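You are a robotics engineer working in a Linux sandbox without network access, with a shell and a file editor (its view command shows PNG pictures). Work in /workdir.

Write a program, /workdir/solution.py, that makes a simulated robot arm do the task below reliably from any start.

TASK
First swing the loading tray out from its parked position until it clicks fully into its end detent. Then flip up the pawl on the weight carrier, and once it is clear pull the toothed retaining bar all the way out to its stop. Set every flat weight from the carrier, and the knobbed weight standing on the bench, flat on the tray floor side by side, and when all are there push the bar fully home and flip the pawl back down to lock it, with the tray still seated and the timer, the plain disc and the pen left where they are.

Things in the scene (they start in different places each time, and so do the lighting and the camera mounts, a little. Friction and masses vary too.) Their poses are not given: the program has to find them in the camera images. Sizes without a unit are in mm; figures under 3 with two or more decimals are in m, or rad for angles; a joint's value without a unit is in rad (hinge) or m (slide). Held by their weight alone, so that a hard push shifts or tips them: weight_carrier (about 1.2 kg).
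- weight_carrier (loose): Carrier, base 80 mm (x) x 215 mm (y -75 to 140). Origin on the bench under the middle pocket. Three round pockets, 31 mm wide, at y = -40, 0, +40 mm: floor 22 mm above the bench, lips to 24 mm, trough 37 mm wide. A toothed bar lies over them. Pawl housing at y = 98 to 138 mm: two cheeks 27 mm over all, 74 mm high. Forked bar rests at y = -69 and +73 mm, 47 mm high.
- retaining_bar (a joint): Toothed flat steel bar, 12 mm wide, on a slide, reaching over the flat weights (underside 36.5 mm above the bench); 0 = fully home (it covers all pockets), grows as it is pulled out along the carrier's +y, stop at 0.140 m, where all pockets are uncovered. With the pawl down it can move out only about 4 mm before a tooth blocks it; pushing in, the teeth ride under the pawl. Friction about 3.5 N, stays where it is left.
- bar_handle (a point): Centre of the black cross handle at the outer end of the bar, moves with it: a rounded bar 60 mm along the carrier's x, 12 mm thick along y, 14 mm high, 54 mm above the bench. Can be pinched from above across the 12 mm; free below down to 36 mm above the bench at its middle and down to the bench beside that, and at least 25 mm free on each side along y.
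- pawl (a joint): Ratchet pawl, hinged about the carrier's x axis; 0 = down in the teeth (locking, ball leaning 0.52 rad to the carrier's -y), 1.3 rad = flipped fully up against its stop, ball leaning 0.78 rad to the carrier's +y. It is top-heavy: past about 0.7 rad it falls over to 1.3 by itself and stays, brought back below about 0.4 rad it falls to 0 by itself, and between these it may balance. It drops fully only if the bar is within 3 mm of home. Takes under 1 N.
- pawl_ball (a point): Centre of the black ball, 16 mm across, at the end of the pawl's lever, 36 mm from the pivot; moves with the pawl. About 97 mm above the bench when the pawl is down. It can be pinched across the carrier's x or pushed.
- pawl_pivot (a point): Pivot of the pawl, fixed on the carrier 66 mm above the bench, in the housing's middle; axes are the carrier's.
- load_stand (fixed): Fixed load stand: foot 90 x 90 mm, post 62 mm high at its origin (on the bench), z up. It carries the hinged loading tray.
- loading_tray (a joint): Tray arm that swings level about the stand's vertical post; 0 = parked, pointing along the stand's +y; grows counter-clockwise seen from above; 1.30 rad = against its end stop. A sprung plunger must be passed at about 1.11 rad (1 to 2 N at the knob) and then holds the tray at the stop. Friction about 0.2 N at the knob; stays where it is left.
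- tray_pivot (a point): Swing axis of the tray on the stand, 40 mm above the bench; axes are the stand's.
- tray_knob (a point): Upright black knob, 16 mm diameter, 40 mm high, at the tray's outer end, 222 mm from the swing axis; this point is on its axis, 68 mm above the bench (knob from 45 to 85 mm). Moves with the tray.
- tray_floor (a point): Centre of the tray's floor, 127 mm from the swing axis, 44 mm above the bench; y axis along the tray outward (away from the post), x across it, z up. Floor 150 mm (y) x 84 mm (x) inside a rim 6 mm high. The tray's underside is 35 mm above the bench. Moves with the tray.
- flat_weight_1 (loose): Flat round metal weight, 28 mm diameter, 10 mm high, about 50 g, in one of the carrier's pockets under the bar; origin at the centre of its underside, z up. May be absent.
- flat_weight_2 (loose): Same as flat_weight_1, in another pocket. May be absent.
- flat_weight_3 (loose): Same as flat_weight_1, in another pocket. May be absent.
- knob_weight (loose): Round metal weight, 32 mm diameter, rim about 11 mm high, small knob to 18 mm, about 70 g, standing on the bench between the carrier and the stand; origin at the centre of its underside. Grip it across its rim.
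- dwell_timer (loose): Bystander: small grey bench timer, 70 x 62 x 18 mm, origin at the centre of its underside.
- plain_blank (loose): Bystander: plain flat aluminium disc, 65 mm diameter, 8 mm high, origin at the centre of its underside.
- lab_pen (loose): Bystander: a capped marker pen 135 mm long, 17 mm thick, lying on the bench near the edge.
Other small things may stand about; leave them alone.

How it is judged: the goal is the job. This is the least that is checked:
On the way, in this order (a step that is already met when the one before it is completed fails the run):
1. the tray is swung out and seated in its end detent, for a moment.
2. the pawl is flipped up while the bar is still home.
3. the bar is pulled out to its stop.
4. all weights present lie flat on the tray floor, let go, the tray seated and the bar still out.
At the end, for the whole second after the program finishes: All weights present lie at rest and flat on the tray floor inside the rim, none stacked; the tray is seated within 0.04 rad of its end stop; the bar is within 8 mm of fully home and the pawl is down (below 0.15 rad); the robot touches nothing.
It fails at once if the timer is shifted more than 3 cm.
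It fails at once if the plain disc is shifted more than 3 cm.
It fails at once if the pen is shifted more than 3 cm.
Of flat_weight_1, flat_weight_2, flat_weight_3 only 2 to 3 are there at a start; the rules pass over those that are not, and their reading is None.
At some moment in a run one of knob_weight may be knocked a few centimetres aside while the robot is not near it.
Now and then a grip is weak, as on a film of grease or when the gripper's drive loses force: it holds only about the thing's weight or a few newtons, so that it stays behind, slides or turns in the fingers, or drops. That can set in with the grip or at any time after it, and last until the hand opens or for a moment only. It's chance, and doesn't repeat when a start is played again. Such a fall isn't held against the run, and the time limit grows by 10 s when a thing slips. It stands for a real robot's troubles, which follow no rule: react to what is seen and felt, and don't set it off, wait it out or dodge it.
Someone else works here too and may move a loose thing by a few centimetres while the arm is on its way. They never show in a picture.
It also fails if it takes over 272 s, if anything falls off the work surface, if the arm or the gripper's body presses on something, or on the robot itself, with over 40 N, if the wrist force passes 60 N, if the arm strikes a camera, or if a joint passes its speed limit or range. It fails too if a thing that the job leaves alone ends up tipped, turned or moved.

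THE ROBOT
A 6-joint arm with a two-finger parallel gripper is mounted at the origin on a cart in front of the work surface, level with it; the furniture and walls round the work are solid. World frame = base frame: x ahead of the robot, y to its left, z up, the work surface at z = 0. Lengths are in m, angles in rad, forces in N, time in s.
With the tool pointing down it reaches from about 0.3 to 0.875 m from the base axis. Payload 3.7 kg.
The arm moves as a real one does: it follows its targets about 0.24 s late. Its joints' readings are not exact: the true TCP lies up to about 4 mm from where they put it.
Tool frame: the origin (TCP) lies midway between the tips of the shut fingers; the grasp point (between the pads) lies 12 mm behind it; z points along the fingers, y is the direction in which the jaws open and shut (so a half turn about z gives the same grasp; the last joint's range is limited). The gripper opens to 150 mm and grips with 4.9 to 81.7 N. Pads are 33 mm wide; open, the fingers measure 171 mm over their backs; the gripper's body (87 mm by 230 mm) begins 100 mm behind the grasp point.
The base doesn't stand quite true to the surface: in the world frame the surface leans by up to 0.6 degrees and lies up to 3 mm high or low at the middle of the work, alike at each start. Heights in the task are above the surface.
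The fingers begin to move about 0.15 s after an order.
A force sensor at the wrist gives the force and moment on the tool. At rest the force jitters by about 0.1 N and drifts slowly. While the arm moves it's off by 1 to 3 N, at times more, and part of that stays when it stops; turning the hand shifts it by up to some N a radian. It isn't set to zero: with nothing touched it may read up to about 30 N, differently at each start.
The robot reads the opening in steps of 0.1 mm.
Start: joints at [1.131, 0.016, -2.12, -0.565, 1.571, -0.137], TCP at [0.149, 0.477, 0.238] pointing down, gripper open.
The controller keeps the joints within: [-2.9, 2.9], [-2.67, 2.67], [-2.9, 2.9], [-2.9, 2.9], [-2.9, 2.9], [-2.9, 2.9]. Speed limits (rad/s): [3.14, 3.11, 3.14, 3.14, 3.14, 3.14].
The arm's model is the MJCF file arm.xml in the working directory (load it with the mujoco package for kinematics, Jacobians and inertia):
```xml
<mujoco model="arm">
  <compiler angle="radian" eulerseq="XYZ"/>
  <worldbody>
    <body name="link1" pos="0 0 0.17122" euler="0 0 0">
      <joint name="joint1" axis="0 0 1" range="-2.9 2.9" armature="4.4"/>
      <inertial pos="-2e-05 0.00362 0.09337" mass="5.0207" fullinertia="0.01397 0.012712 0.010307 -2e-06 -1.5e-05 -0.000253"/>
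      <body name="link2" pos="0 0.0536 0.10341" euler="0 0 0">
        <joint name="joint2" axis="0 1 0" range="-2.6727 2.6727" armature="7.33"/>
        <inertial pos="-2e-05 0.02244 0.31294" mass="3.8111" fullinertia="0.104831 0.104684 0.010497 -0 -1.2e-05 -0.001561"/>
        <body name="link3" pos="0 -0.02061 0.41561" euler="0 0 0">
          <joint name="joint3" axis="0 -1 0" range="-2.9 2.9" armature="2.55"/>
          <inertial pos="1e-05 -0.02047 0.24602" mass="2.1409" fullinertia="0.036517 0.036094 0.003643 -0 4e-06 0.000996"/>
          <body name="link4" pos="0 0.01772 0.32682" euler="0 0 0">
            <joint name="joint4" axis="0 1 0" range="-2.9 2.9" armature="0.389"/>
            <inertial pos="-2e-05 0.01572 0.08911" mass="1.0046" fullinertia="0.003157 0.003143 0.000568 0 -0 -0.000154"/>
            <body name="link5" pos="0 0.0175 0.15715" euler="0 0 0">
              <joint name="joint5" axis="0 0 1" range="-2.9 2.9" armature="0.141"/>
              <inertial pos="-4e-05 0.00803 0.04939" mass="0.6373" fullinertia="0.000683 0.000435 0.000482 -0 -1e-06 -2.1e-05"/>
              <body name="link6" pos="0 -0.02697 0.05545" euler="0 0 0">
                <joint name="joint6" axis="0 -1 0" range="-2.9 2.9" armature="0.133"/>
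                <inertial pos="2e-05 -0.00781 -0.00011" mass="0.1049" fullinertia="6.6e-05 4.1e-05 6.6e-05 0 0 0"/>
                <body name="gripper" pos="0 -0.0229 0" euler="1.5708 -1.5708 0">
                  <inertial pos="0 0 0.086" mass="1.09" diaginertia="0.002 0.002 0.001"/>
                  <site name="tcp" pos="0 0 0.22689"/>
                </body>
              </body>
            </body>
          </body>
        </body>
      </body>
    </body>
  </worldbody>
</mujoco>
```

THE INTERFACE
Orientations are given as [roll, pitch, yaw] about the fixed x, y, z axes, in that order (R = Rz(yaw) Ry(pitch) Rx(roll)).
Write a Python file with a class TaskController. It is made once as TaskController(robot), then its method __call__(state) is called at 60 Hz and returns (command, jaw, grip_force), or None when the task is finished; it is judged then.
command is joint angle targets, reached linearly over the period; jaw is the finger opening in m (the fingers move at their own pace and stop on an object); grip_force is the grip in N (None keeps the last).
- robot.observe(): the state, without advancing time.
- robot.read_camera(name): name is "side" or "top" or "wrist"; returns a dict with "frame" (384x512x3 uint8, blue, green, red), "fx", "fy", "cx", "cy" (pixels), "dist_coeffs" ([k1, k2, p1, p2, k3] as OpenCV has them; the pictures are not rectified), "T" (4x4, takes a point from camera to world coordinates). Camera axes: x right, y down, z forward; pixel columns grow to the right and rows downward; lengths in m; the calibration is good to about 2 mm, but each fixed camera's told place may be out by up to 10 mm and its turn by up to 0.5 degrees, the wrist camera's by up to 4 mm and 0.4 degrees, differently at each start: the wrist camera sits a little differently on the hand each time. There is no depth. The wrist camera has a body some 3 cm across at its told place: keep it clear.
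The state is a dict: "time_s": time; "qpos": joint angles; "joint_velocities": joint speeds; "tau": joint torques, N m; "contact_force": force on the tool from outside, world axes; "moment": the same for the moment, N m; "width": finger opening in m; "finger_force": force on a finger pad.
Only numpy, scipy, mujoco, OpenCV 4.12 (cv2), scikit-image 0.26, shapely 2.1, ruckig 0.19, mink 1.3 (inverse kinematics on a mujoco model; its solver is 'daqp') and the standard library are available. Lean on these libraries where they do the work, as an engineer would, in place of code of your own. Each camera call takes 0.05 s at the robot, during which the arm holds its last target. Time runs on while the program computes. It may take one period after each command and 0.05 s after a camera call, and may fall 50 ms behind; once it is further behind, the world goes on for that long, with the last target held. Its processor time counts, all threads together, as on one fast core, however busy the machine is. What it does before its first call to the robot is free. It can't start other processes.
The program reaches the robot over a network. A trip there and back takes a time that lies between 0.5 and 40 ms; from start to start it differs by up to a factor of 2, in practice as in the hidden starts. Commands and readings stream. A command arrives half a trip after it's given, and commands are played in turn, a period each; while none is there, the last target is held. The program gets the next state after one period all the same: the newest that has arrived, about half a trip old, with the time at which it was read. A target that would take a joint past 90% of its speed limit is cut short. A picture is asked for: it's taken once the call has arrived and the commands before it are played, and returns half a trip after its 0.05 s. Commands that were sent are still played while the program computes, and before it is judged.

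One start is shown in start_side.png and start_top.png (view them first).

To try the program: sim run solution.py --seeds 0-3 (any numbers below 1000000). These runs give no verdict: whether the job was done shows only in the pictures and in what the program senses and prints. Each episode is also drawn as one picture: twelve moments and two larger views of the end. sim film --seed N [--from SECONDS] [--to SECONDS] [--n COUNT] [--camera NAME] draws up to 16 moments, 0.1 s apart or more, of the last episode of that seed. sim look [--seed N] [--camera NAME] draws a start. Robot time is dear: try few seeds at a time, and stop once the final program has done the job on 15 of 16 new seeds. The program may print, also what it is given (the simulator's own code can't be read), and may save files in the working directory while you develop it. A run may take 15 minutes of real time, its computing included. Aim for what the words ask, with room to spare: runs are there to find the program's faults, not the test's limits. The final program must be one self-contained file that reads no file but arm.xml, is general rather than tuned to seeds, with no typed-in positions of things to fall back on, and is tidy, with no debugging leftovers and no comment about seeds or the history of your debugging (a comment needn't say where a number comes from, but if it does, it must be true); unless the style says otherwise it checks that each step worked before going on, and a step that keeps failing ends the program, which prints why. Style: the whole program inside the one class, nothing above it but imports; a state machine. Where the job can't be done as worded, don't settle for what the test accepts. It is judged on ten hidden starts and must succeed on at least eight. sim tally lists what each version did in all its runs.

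```bash
cd /workdir; ls -la; cat arm.xml | head -5; sim --help; nproc; which sim
```

View /workdir/start_side.png

View /workdir/start_top.png

```text
total 516
drwxr-xr-x  3 agent agent   4096 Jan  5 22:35 .
drwxr-xr-x 23 root  root    4096 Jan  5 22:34 ..
-rw-r--r--  1 agent agent   2086 Jan  1  1970 arm.xml
drwxr-xr-x  2 agent agent   4096 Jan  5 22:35 pics
-rw-r--r--  1 agent agent 290223 Jan  1  1970 start_side.png
-rw-r--r--  1 agent agent 219662 Jan  1  1970 start_top.png
<mujoco model="arm">
  <compiler angle="radian" eulerseq="XYZ"/>
  <worldbody>
    <body name="link1" pos="0 0 0.17122" euler="0 0 0">
      <joint name="joint1" axis="0 0 1" range="-2.9 2.9" armature="4.4"/>
usage: sim [-h] {run,look,film,tally} ...

positional arguments:
  {run,look,film,tally}

options:
  -h, --help            show this help message and exit
4
/bin/sim
```

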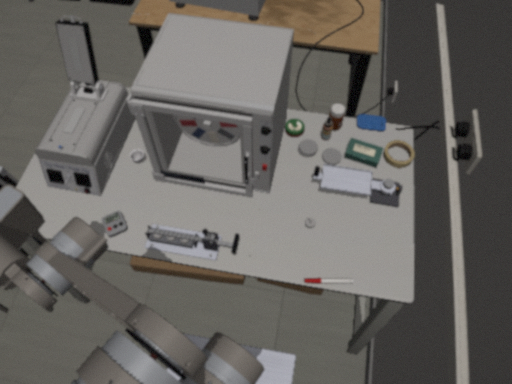

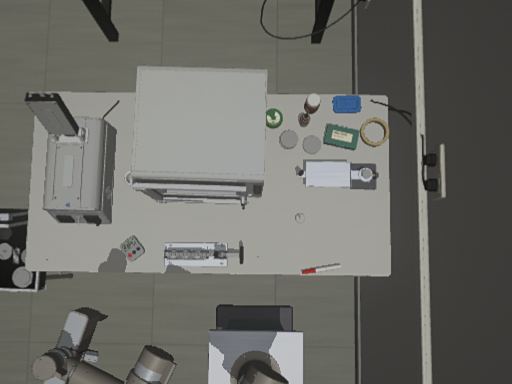

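```bash
cd /workdir; for c in run look film tally; do sim $c --help; done; ls pics; for s in 1 2 3 4 5 6; do sim look --seed $s --camera top; done; ls pics
```

```text
usage: sim run [-h] [--seeds SEEDS] [--film] program

positional arguments:
  program

options:
  -h, --help     show this help message and exit
  --seeds SEEDS
  --film
usage: sim look [-h] [--seed SEED] [--camera CAMERA]

options:
  -h, --help       show this help message and exit
  --seed SEED
  --camera CAMERA
usage: sim film [-h] [--seed SEED] [--from START] [--to STOP] [--n N]
                [--camera CAMERA]

options:
  -h, --help       show this help message and exit
  --seed SEED
  --from START
  --to STOP
  --n N
  --camera CAMERA
usage: sim tally [-h] [program]

positional arguments:
  program

options:
  -h, --help  show this help message and exit
picture: /workdir/pics/look_1.png
picture: /workdir/pics/look_2.png
picture: /workdir/pics/look_3.png
picture: /workdir/pics/look_4.png
picture: /workdir/pics/look_5.png
picture: /workdir/pics/look_6.png
look_1.png
look_2.png
look_3.png
look_4.png
look_5.png
look_6.png
```

```bash
cd /workdir; python3 -c "
import cv2,numpy as np
ims=[cv2.imread(f'pics/look_{i}.png') for i in range(1,7)]
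print(ims[0].shape)
cv2.imwrite('m.png',np.vstack([np.hstack(ims[i:i+3]) for i in (0,3)]))"
```

View /workdir/m.png

```text
(384, 512, 3)
```

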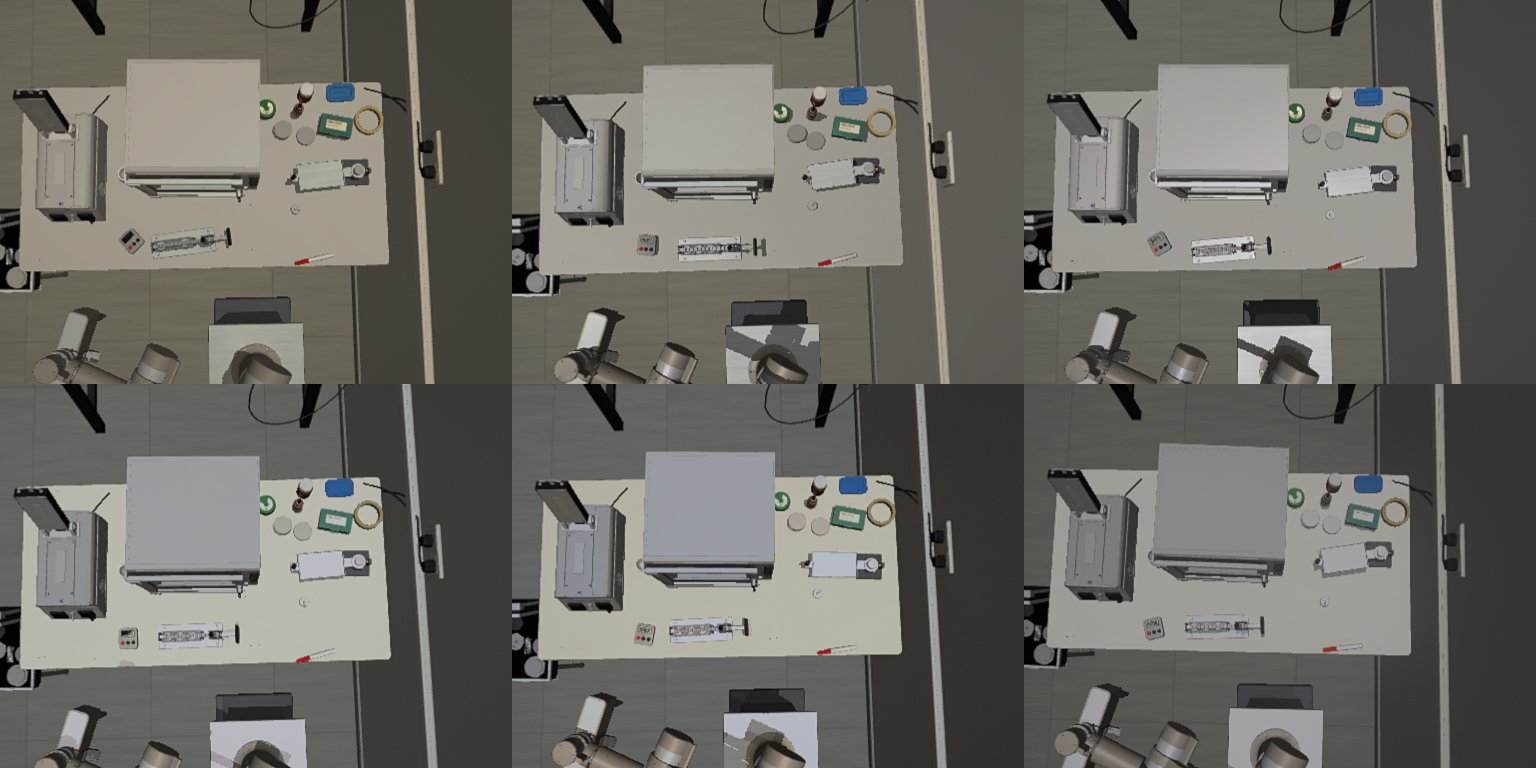

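```bash
cd /workdir; mkdir -p d; cat > probe0.py <<'E'
import numpy as np, pickle, time, os
class TaskController:
    def __init__(s, robot):
        s.r=robot
    def __call__(s, st):
        np.set_printoptions(precision=4,suppress=True)
        print(st)
        c={n:s.r.read_camera(n) for n in ('side','top','wrist')}
        for n in c: print(n,{k:v for k,v in c[n].items() if k!='frame'})
        pickle.dump((st,c),open('d/p0_%d.pkl'%len(os.listdir('d')),'wb'))
        return None
E
sim run probe0.py --seeds 0; ls d pics
```

```text
seed 0: ran (1.46 s)
  peaks (forces smoothed over 0.04 s; joint_speed as a share of its limit): {'wrist_N': 0.03, 'joint_speed': 0.0}
  printed:
    {'time_s': 0.0, 'qpos': array([ 1.1312,  0.0162, -2.1196, -0.5643,  1.5708, -0.1368]), 'joint_velocities': array([ 0.0003, -0.0028, -0.001 , -0.    , -0.0009, -0.0002]), 'tau': array([ -0.0494, -20.925 ,  18.3237,  -4.7799,   0.0009,   0.0031]), 'contact_force': array([ 2.6269,  5.0648, -8.4846]), 'moment': array([ 0.1275, -0.1596, -0.0553]), 'finger_force': 0.0, 'width': 0.149952}
    side {'fx': 444.254519768701, 'fy': 444.254519768701, 'cx': 256.49678362239797, 'cy': 189.9091782577651, 'dist_coeffs': array([-0.0799,  0.    ,  0.    ,  0.    ,  0.    ]), 'T': array([[ 0.1626, -0.8346,  0.5263, -0.1285],
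           [-0.9866, -0.1328,  0.0943, -0.104 ],
           [-0.0089, -0.5346, -0.8451,  1.1918],
           [ 0.    ,  0.    ,  0.    ,  1.    ]])}
    top {'fx': 492.72985520597274, 'fy': 492.72985520597274, 'cx': 246.46884563947543, 'cy': 200.8506708888252, 'dist_coeffs': array([-0.0092,  0.    ,  0.    ,  0.    ,  0.    ]), 'T': array([[-0.0002, -0.9943,  0.1064,  0.4165],
           [-1.    , -0.0007, -0.0083,  0.0609],
           [ 0.0083, -0.1064, -0.9943,  1.6917],
           [ 0.    ,  0.    ,  0.    ,  1.    ]])}
    wrist {'fx': 409.5954861678811, 'fy': 409.5954861678811, 'cx': 255.77921469359228, 'cy': 185.28550115670356, 'dist_coeffs': array([-0.1226,  0.    ,  0.    ,  0.    ,  0.    ]), 'T': array([[ 0.9547, -0.2914, -0.0602,  0.1491],
           [-0.2976, -0.9348, -0.1941,  0.5463],
           [ 0.0003,  0.2032, -0.9791,  0.4445],
           [ 0.    ,  0.    ,  0.    ,  1.    ]])}
1 run
d:
p0_0.pkl

pics:
look_1.png
look_2.png
look_3.png
look_4.png
look_5.png
look_6.png
```

```bash
cd /workdir; cat > a0.py <<'E'
import pickle,numpy as np,mujoco,cv2
np.set_printoptions(precision=4,suppress=True)
st,c=pickle.load(open('d/p0_0.pkl','rb'))
m=mujoco.MjModel.from_xml_path('arm.xml');d=mujoco.MjData(m)
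d.qpos[:]=st['qpos'];mujoco.mj_forward(m,d)
T=np.eye(4);T[:3,:3]=d.site_xmat[0].reshape(3,3);T[:3,3]=d.site_xpos[0]
print(T);print(np.linalg.inv(T)@c['wrist']['T']); print(d.xpos)
def ortho(c,z,x0=0.2,x1=1.0,y0=-0.6,y1=0.9,res=0.001):
    X,Y=np.meshgrid(np.arange(x1,x0,-res),np.arange(y1,y0,-res),indexing='ij')
    P=np.stack([X,Y,np.full_like(X,z)],-1);p=(P-c['T'][:3,3])@c['T'][:3,:3]
    u=p[...,:2]/p[...,2:];u*=1+c['dist_coeffs'][0]*(u**2).sum(-1,keepdims=True)
    im=cv2.remap(c['frame'],(u[...,0]*c['fx']+c['cx']).astype('f4'),(u[...,1]*c['fy']+c['cy']).astype('f4'),cv2.INTER_CUBIC)
    for x in np.arange(0.2,1.01,.1): cv2.putText(im,'%.1f'%x,(0,int((x1-x)/res)),0,.4,(0,255,255)); cv2.line(im,(0,int((x1-x)/res)),(2000,int((x1-x)/res)),(0,160,160))
    for y in np.arange(-.6,.9,.1): cv2.putText(im,'%.1f'%y,(int((y1-y)/res),12),0,.4,(0,255,255)); cv2.line(im,(int((y1-y)/res),0),(int((y1-y)/res),2000),(0,160,160))
    return im
cv2.imwrite('m.png',ortho(c['top'],0));cv2.imwrite('w.png',cv2.resize(c['wrist']['frame'],None,fx=2,fy=2))
cv2.imwrite('s.png',cv2.resize(c['side']['frame'],None,fx=3,fy=3,interpolation=cv2.INTER_CUBIC))
E
python3 a0.py
```

View /workdir/m.png

View /workdir/w.png

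View /workdir/s.png

```text
[[ 0.2982  0.9545 -0.0003  0.149 ]
 [ 0.9545 -0.2982 -0.0007  0.4771]
 [-0.0008 -0.0001 -1.      0.2383]
 [ 0.      0.      0.      1.    ]]
[[ 0.0006 -0.9793 -0.2025  0.0659]
 [ 1.      0.0005  0.0005 -0.0205]
 [-0.0004 -0.2025  0.9793 -0.2063]
 [ 0.      0.      0.      1.    ]]
[[ 0.      0.      0.    ]
 [ 0.      0.      0.1712]
 [-0.0485  0.0228  0.2746]
 [-0.027   0.0201  0.6902]
 [ 0.0744  0.2774  0.5152]
 [ 0.1255  0.4271  0.5151]
 [ 0.1491  0.4773  0.4881]
 [ 0.1491  0.4772  0.4652]]
```

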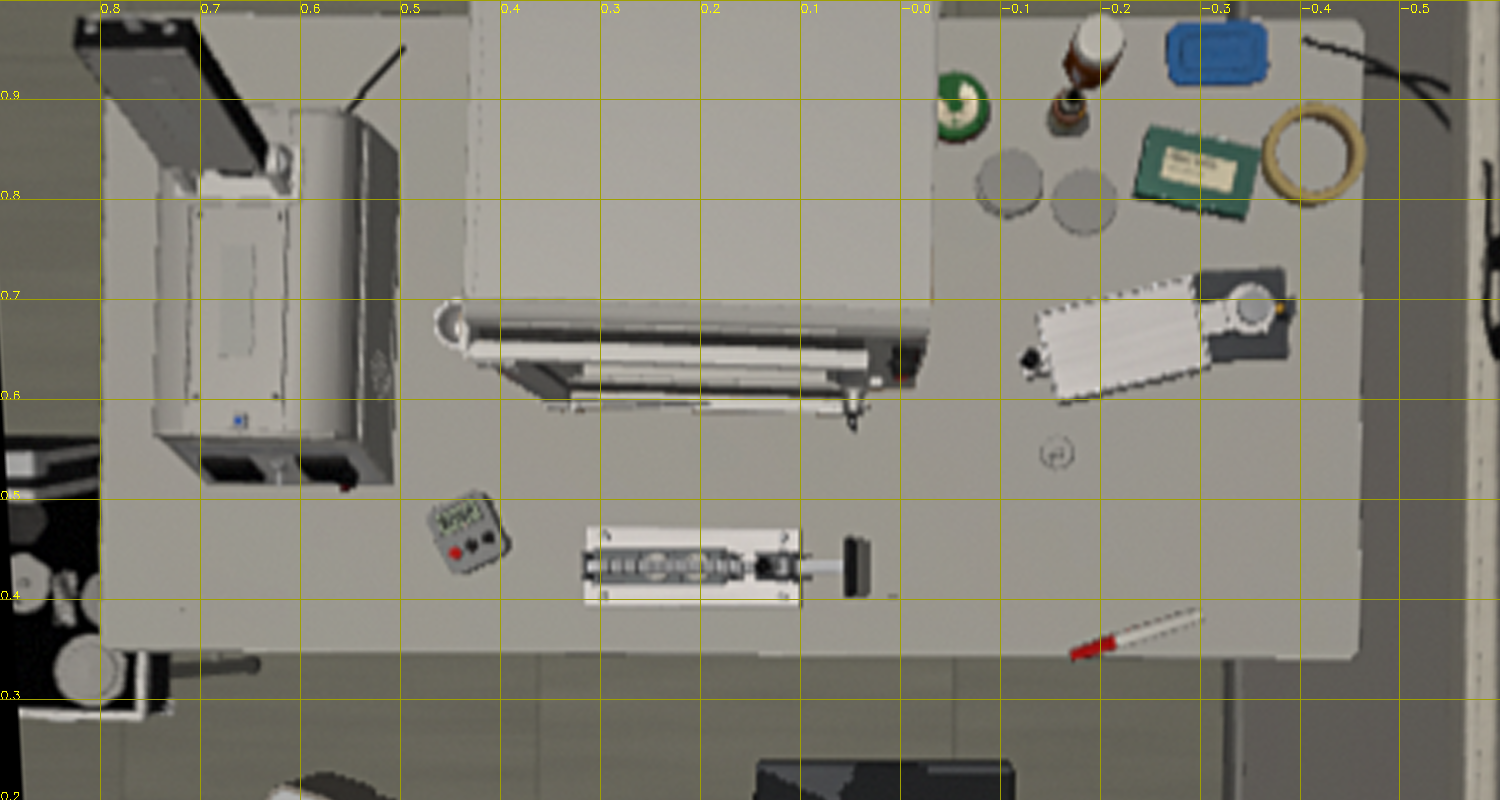

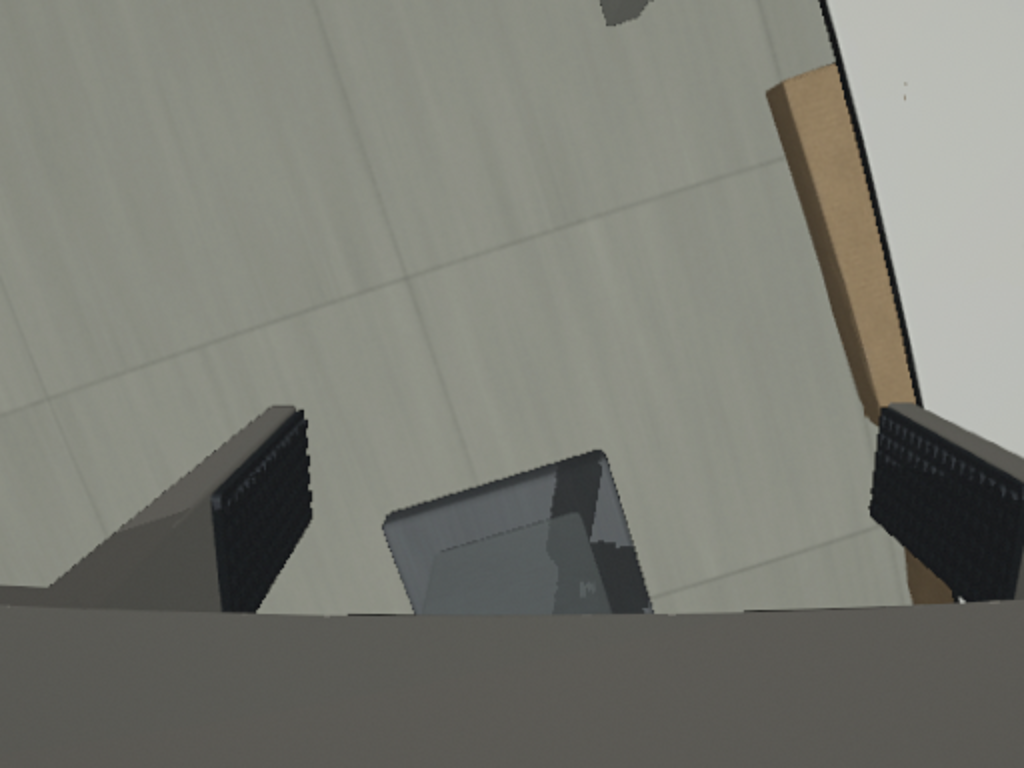

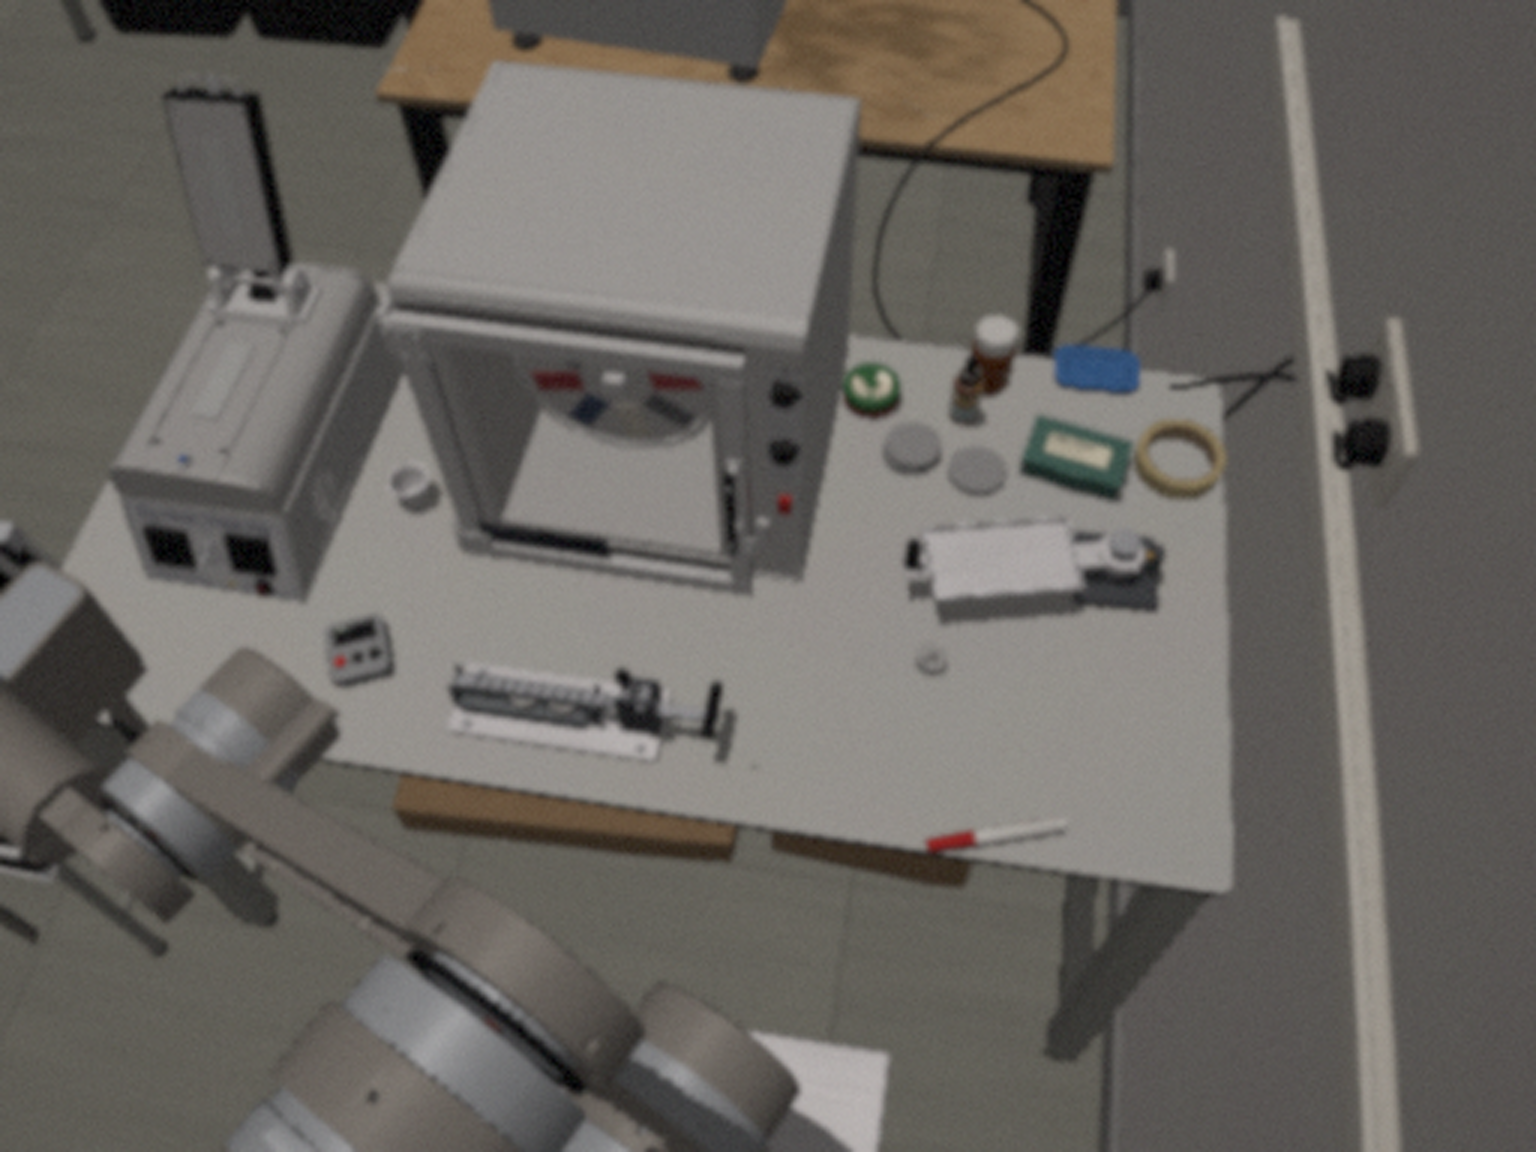

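```bash
cd /workdir; cat > probe1.py <<'E'
import numpy as np, pickle, time, os, mujoco
from scipy.spatial.transform import Rotation as Rot
class TaskController:
    def __init__(s, robot):
        s.r=robot; s.m=mujoco.MjModel.from_xml_path('arm.xml'); s.d=mujoco.MjData(s.m); s.g=None; s.jaw=.15; s.log=[]; s.shots=[]
    def fk(s,q):
        s.d.qpos[:]=q; mujoco.mj_kinematics(s.m,s.d); mujoco.mj_comPos(s.m,s.d)
        T=np.eye(4);T[:3,:3]=s.d.site_xmat[0].reshape(3,3);T[:3,3]=s.d.site_xpos[0];return T
    def ik(s,p):
        c,n=np.cos(p[3]),np.sin(p[3]);R=np.array([[c,n,0],[n,-c,0],[0,0,-1]]);q=s.q.copy();J=np.zeros((6,6))
        for i in range(4):
            T=s.fk(q);mujoco.mj_jacSite(s.m,s.d,J[:3],J[3:],0)
            e=np.r_[p[:3]-T[:3,3],0.5*np.cross(T[:3,:3].T,R.T).sum(0)]
            q+=np.linalg.solve(J,e)
        s.q=q;s.p=np.array(p,float)
    def move(s,p,v=.25,w=.6):
        a=s.p.copy();p=np.array(p,float);T=max(.5,1.875*np.linalg.norm((p-a)[:3])/v,1.875*abs(p[3]-a[3])/1.5);n=int(T*60)
        for i in range(1,n+1):
            t=i/n;s.ik(a+(p-a)*t**3*(10-15*t+6*t*t));yield
        yield from s.wait(w)
    def wait(s,t):
        for i in range(int(t*60)): yield
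    def shot(s,tag,n='wrist'):
        c=s.r.read_camera(n);st=s.r.observe();c.update(tag=tag,tool=s.fk(st['qpos']),st=st);s.shots.append(c)
    def run(s):
        s.shot('top','top');s.shot('side','side');s.shot('start')
        yield from s.move([.37,.2,.22,0]); s.shot('c0')
        yield from s.move([.37,.2,.13,0]); s.shot('c1')
        yield from s.move([.42,.13,.13,1.57]); s.shot('c2')
        yield from s.move([.42,.26,.13,-1.57]); s.shot('c3')
        yield from s.move([.42,-.1,.13,-1.57]); 
        for j in (.15,.1,.05,.03,0):
            s.jaw=j; yield from s.wait(1.2); s.shot('j%g'%j)
        yield from s.move([.42,-.1,.012,-1.57],w=1)
        f0=s.st['contact_force'].copy()
        while s.st['contact_force'][2]-f0[2]<3 and s.p[2]>-.012:
            s.ik(s.p-[0,0,.005/60,0]);yield
        z=s.fk(s.st['qpos'])[2,3];print('touch',s.st['time_s'],z,s.p[2])
        s.ik([*s.p[:2],z,s.p[3]])
        yield from s.wait(1); s.shot('touch')
        yield from s.move([.42,-.1,.13,-1.57]); s.jaw=.15
        yield from s.move([.5,-.16,.13,0]); s.shot('k0')
        yield from s.move([.52,-.16,.06,0]); s.shot('k1')
        yield from s.move([.52,-.16,.14,0])
        yield from s.move([.6,-.24,.14,0]); s.shot('t0')
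        yield from s.move([.64,-.16,.14,-1.57]); s.shot('t1')
        yield from s.move([.64,-.28,.14,1.57]); s.shot('t2')
        pickle.dump((s.shots,s.log),open('d/p1_%d.pkl'%len(os.listdir('d')),'wb'))
    def __call__(s, st):
        s.st=st
        if s.g is None:
            s.q=st['qpos'].copy();T=s.fk(s.q);s.p=np.r_[T[:3,3],np.arctan2(T[1,0],T[0,0])];s.g=s.run()
        try: next(s.g)
        except StopIteration: return None
        s.log.append((st,s.p.copy(),s.fk(st['qpos']),s.jaw))
        return s.q,s.jaw,20
E
time sim run probe1.py --seeds 0; ls d pics; python3 -c "import matplotlib"
```

```text
seed 0: ran (43.33 s, 0.08 s of it while the program computed)
  peaks (forces smoothed over 0.04 s; joint_speed as a share of its limit): {'wrist_N': 10.29, 'joint_speed': 0.51}
  printed:
    touch 25.6917 0.001615299262630765 0.00041666666666667385
seed 0 drawn, picture: /workdir/pics/film_2_0.png
1 run
d:
p0_0.pkl
p1_1.pkl

pics:
film_2_0.png
look_1.png
look_2.png
look_3.png
look_4.png
look_5.png
look_6.png

real	0m35.866s
user	0m0.025s
sys	0m0.008s
Traceback (most recent call last):
  File "<string>", line 1, in <module>
    import matplotlib
ModuleNotFoundError: No module named 'matplotlib'
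```

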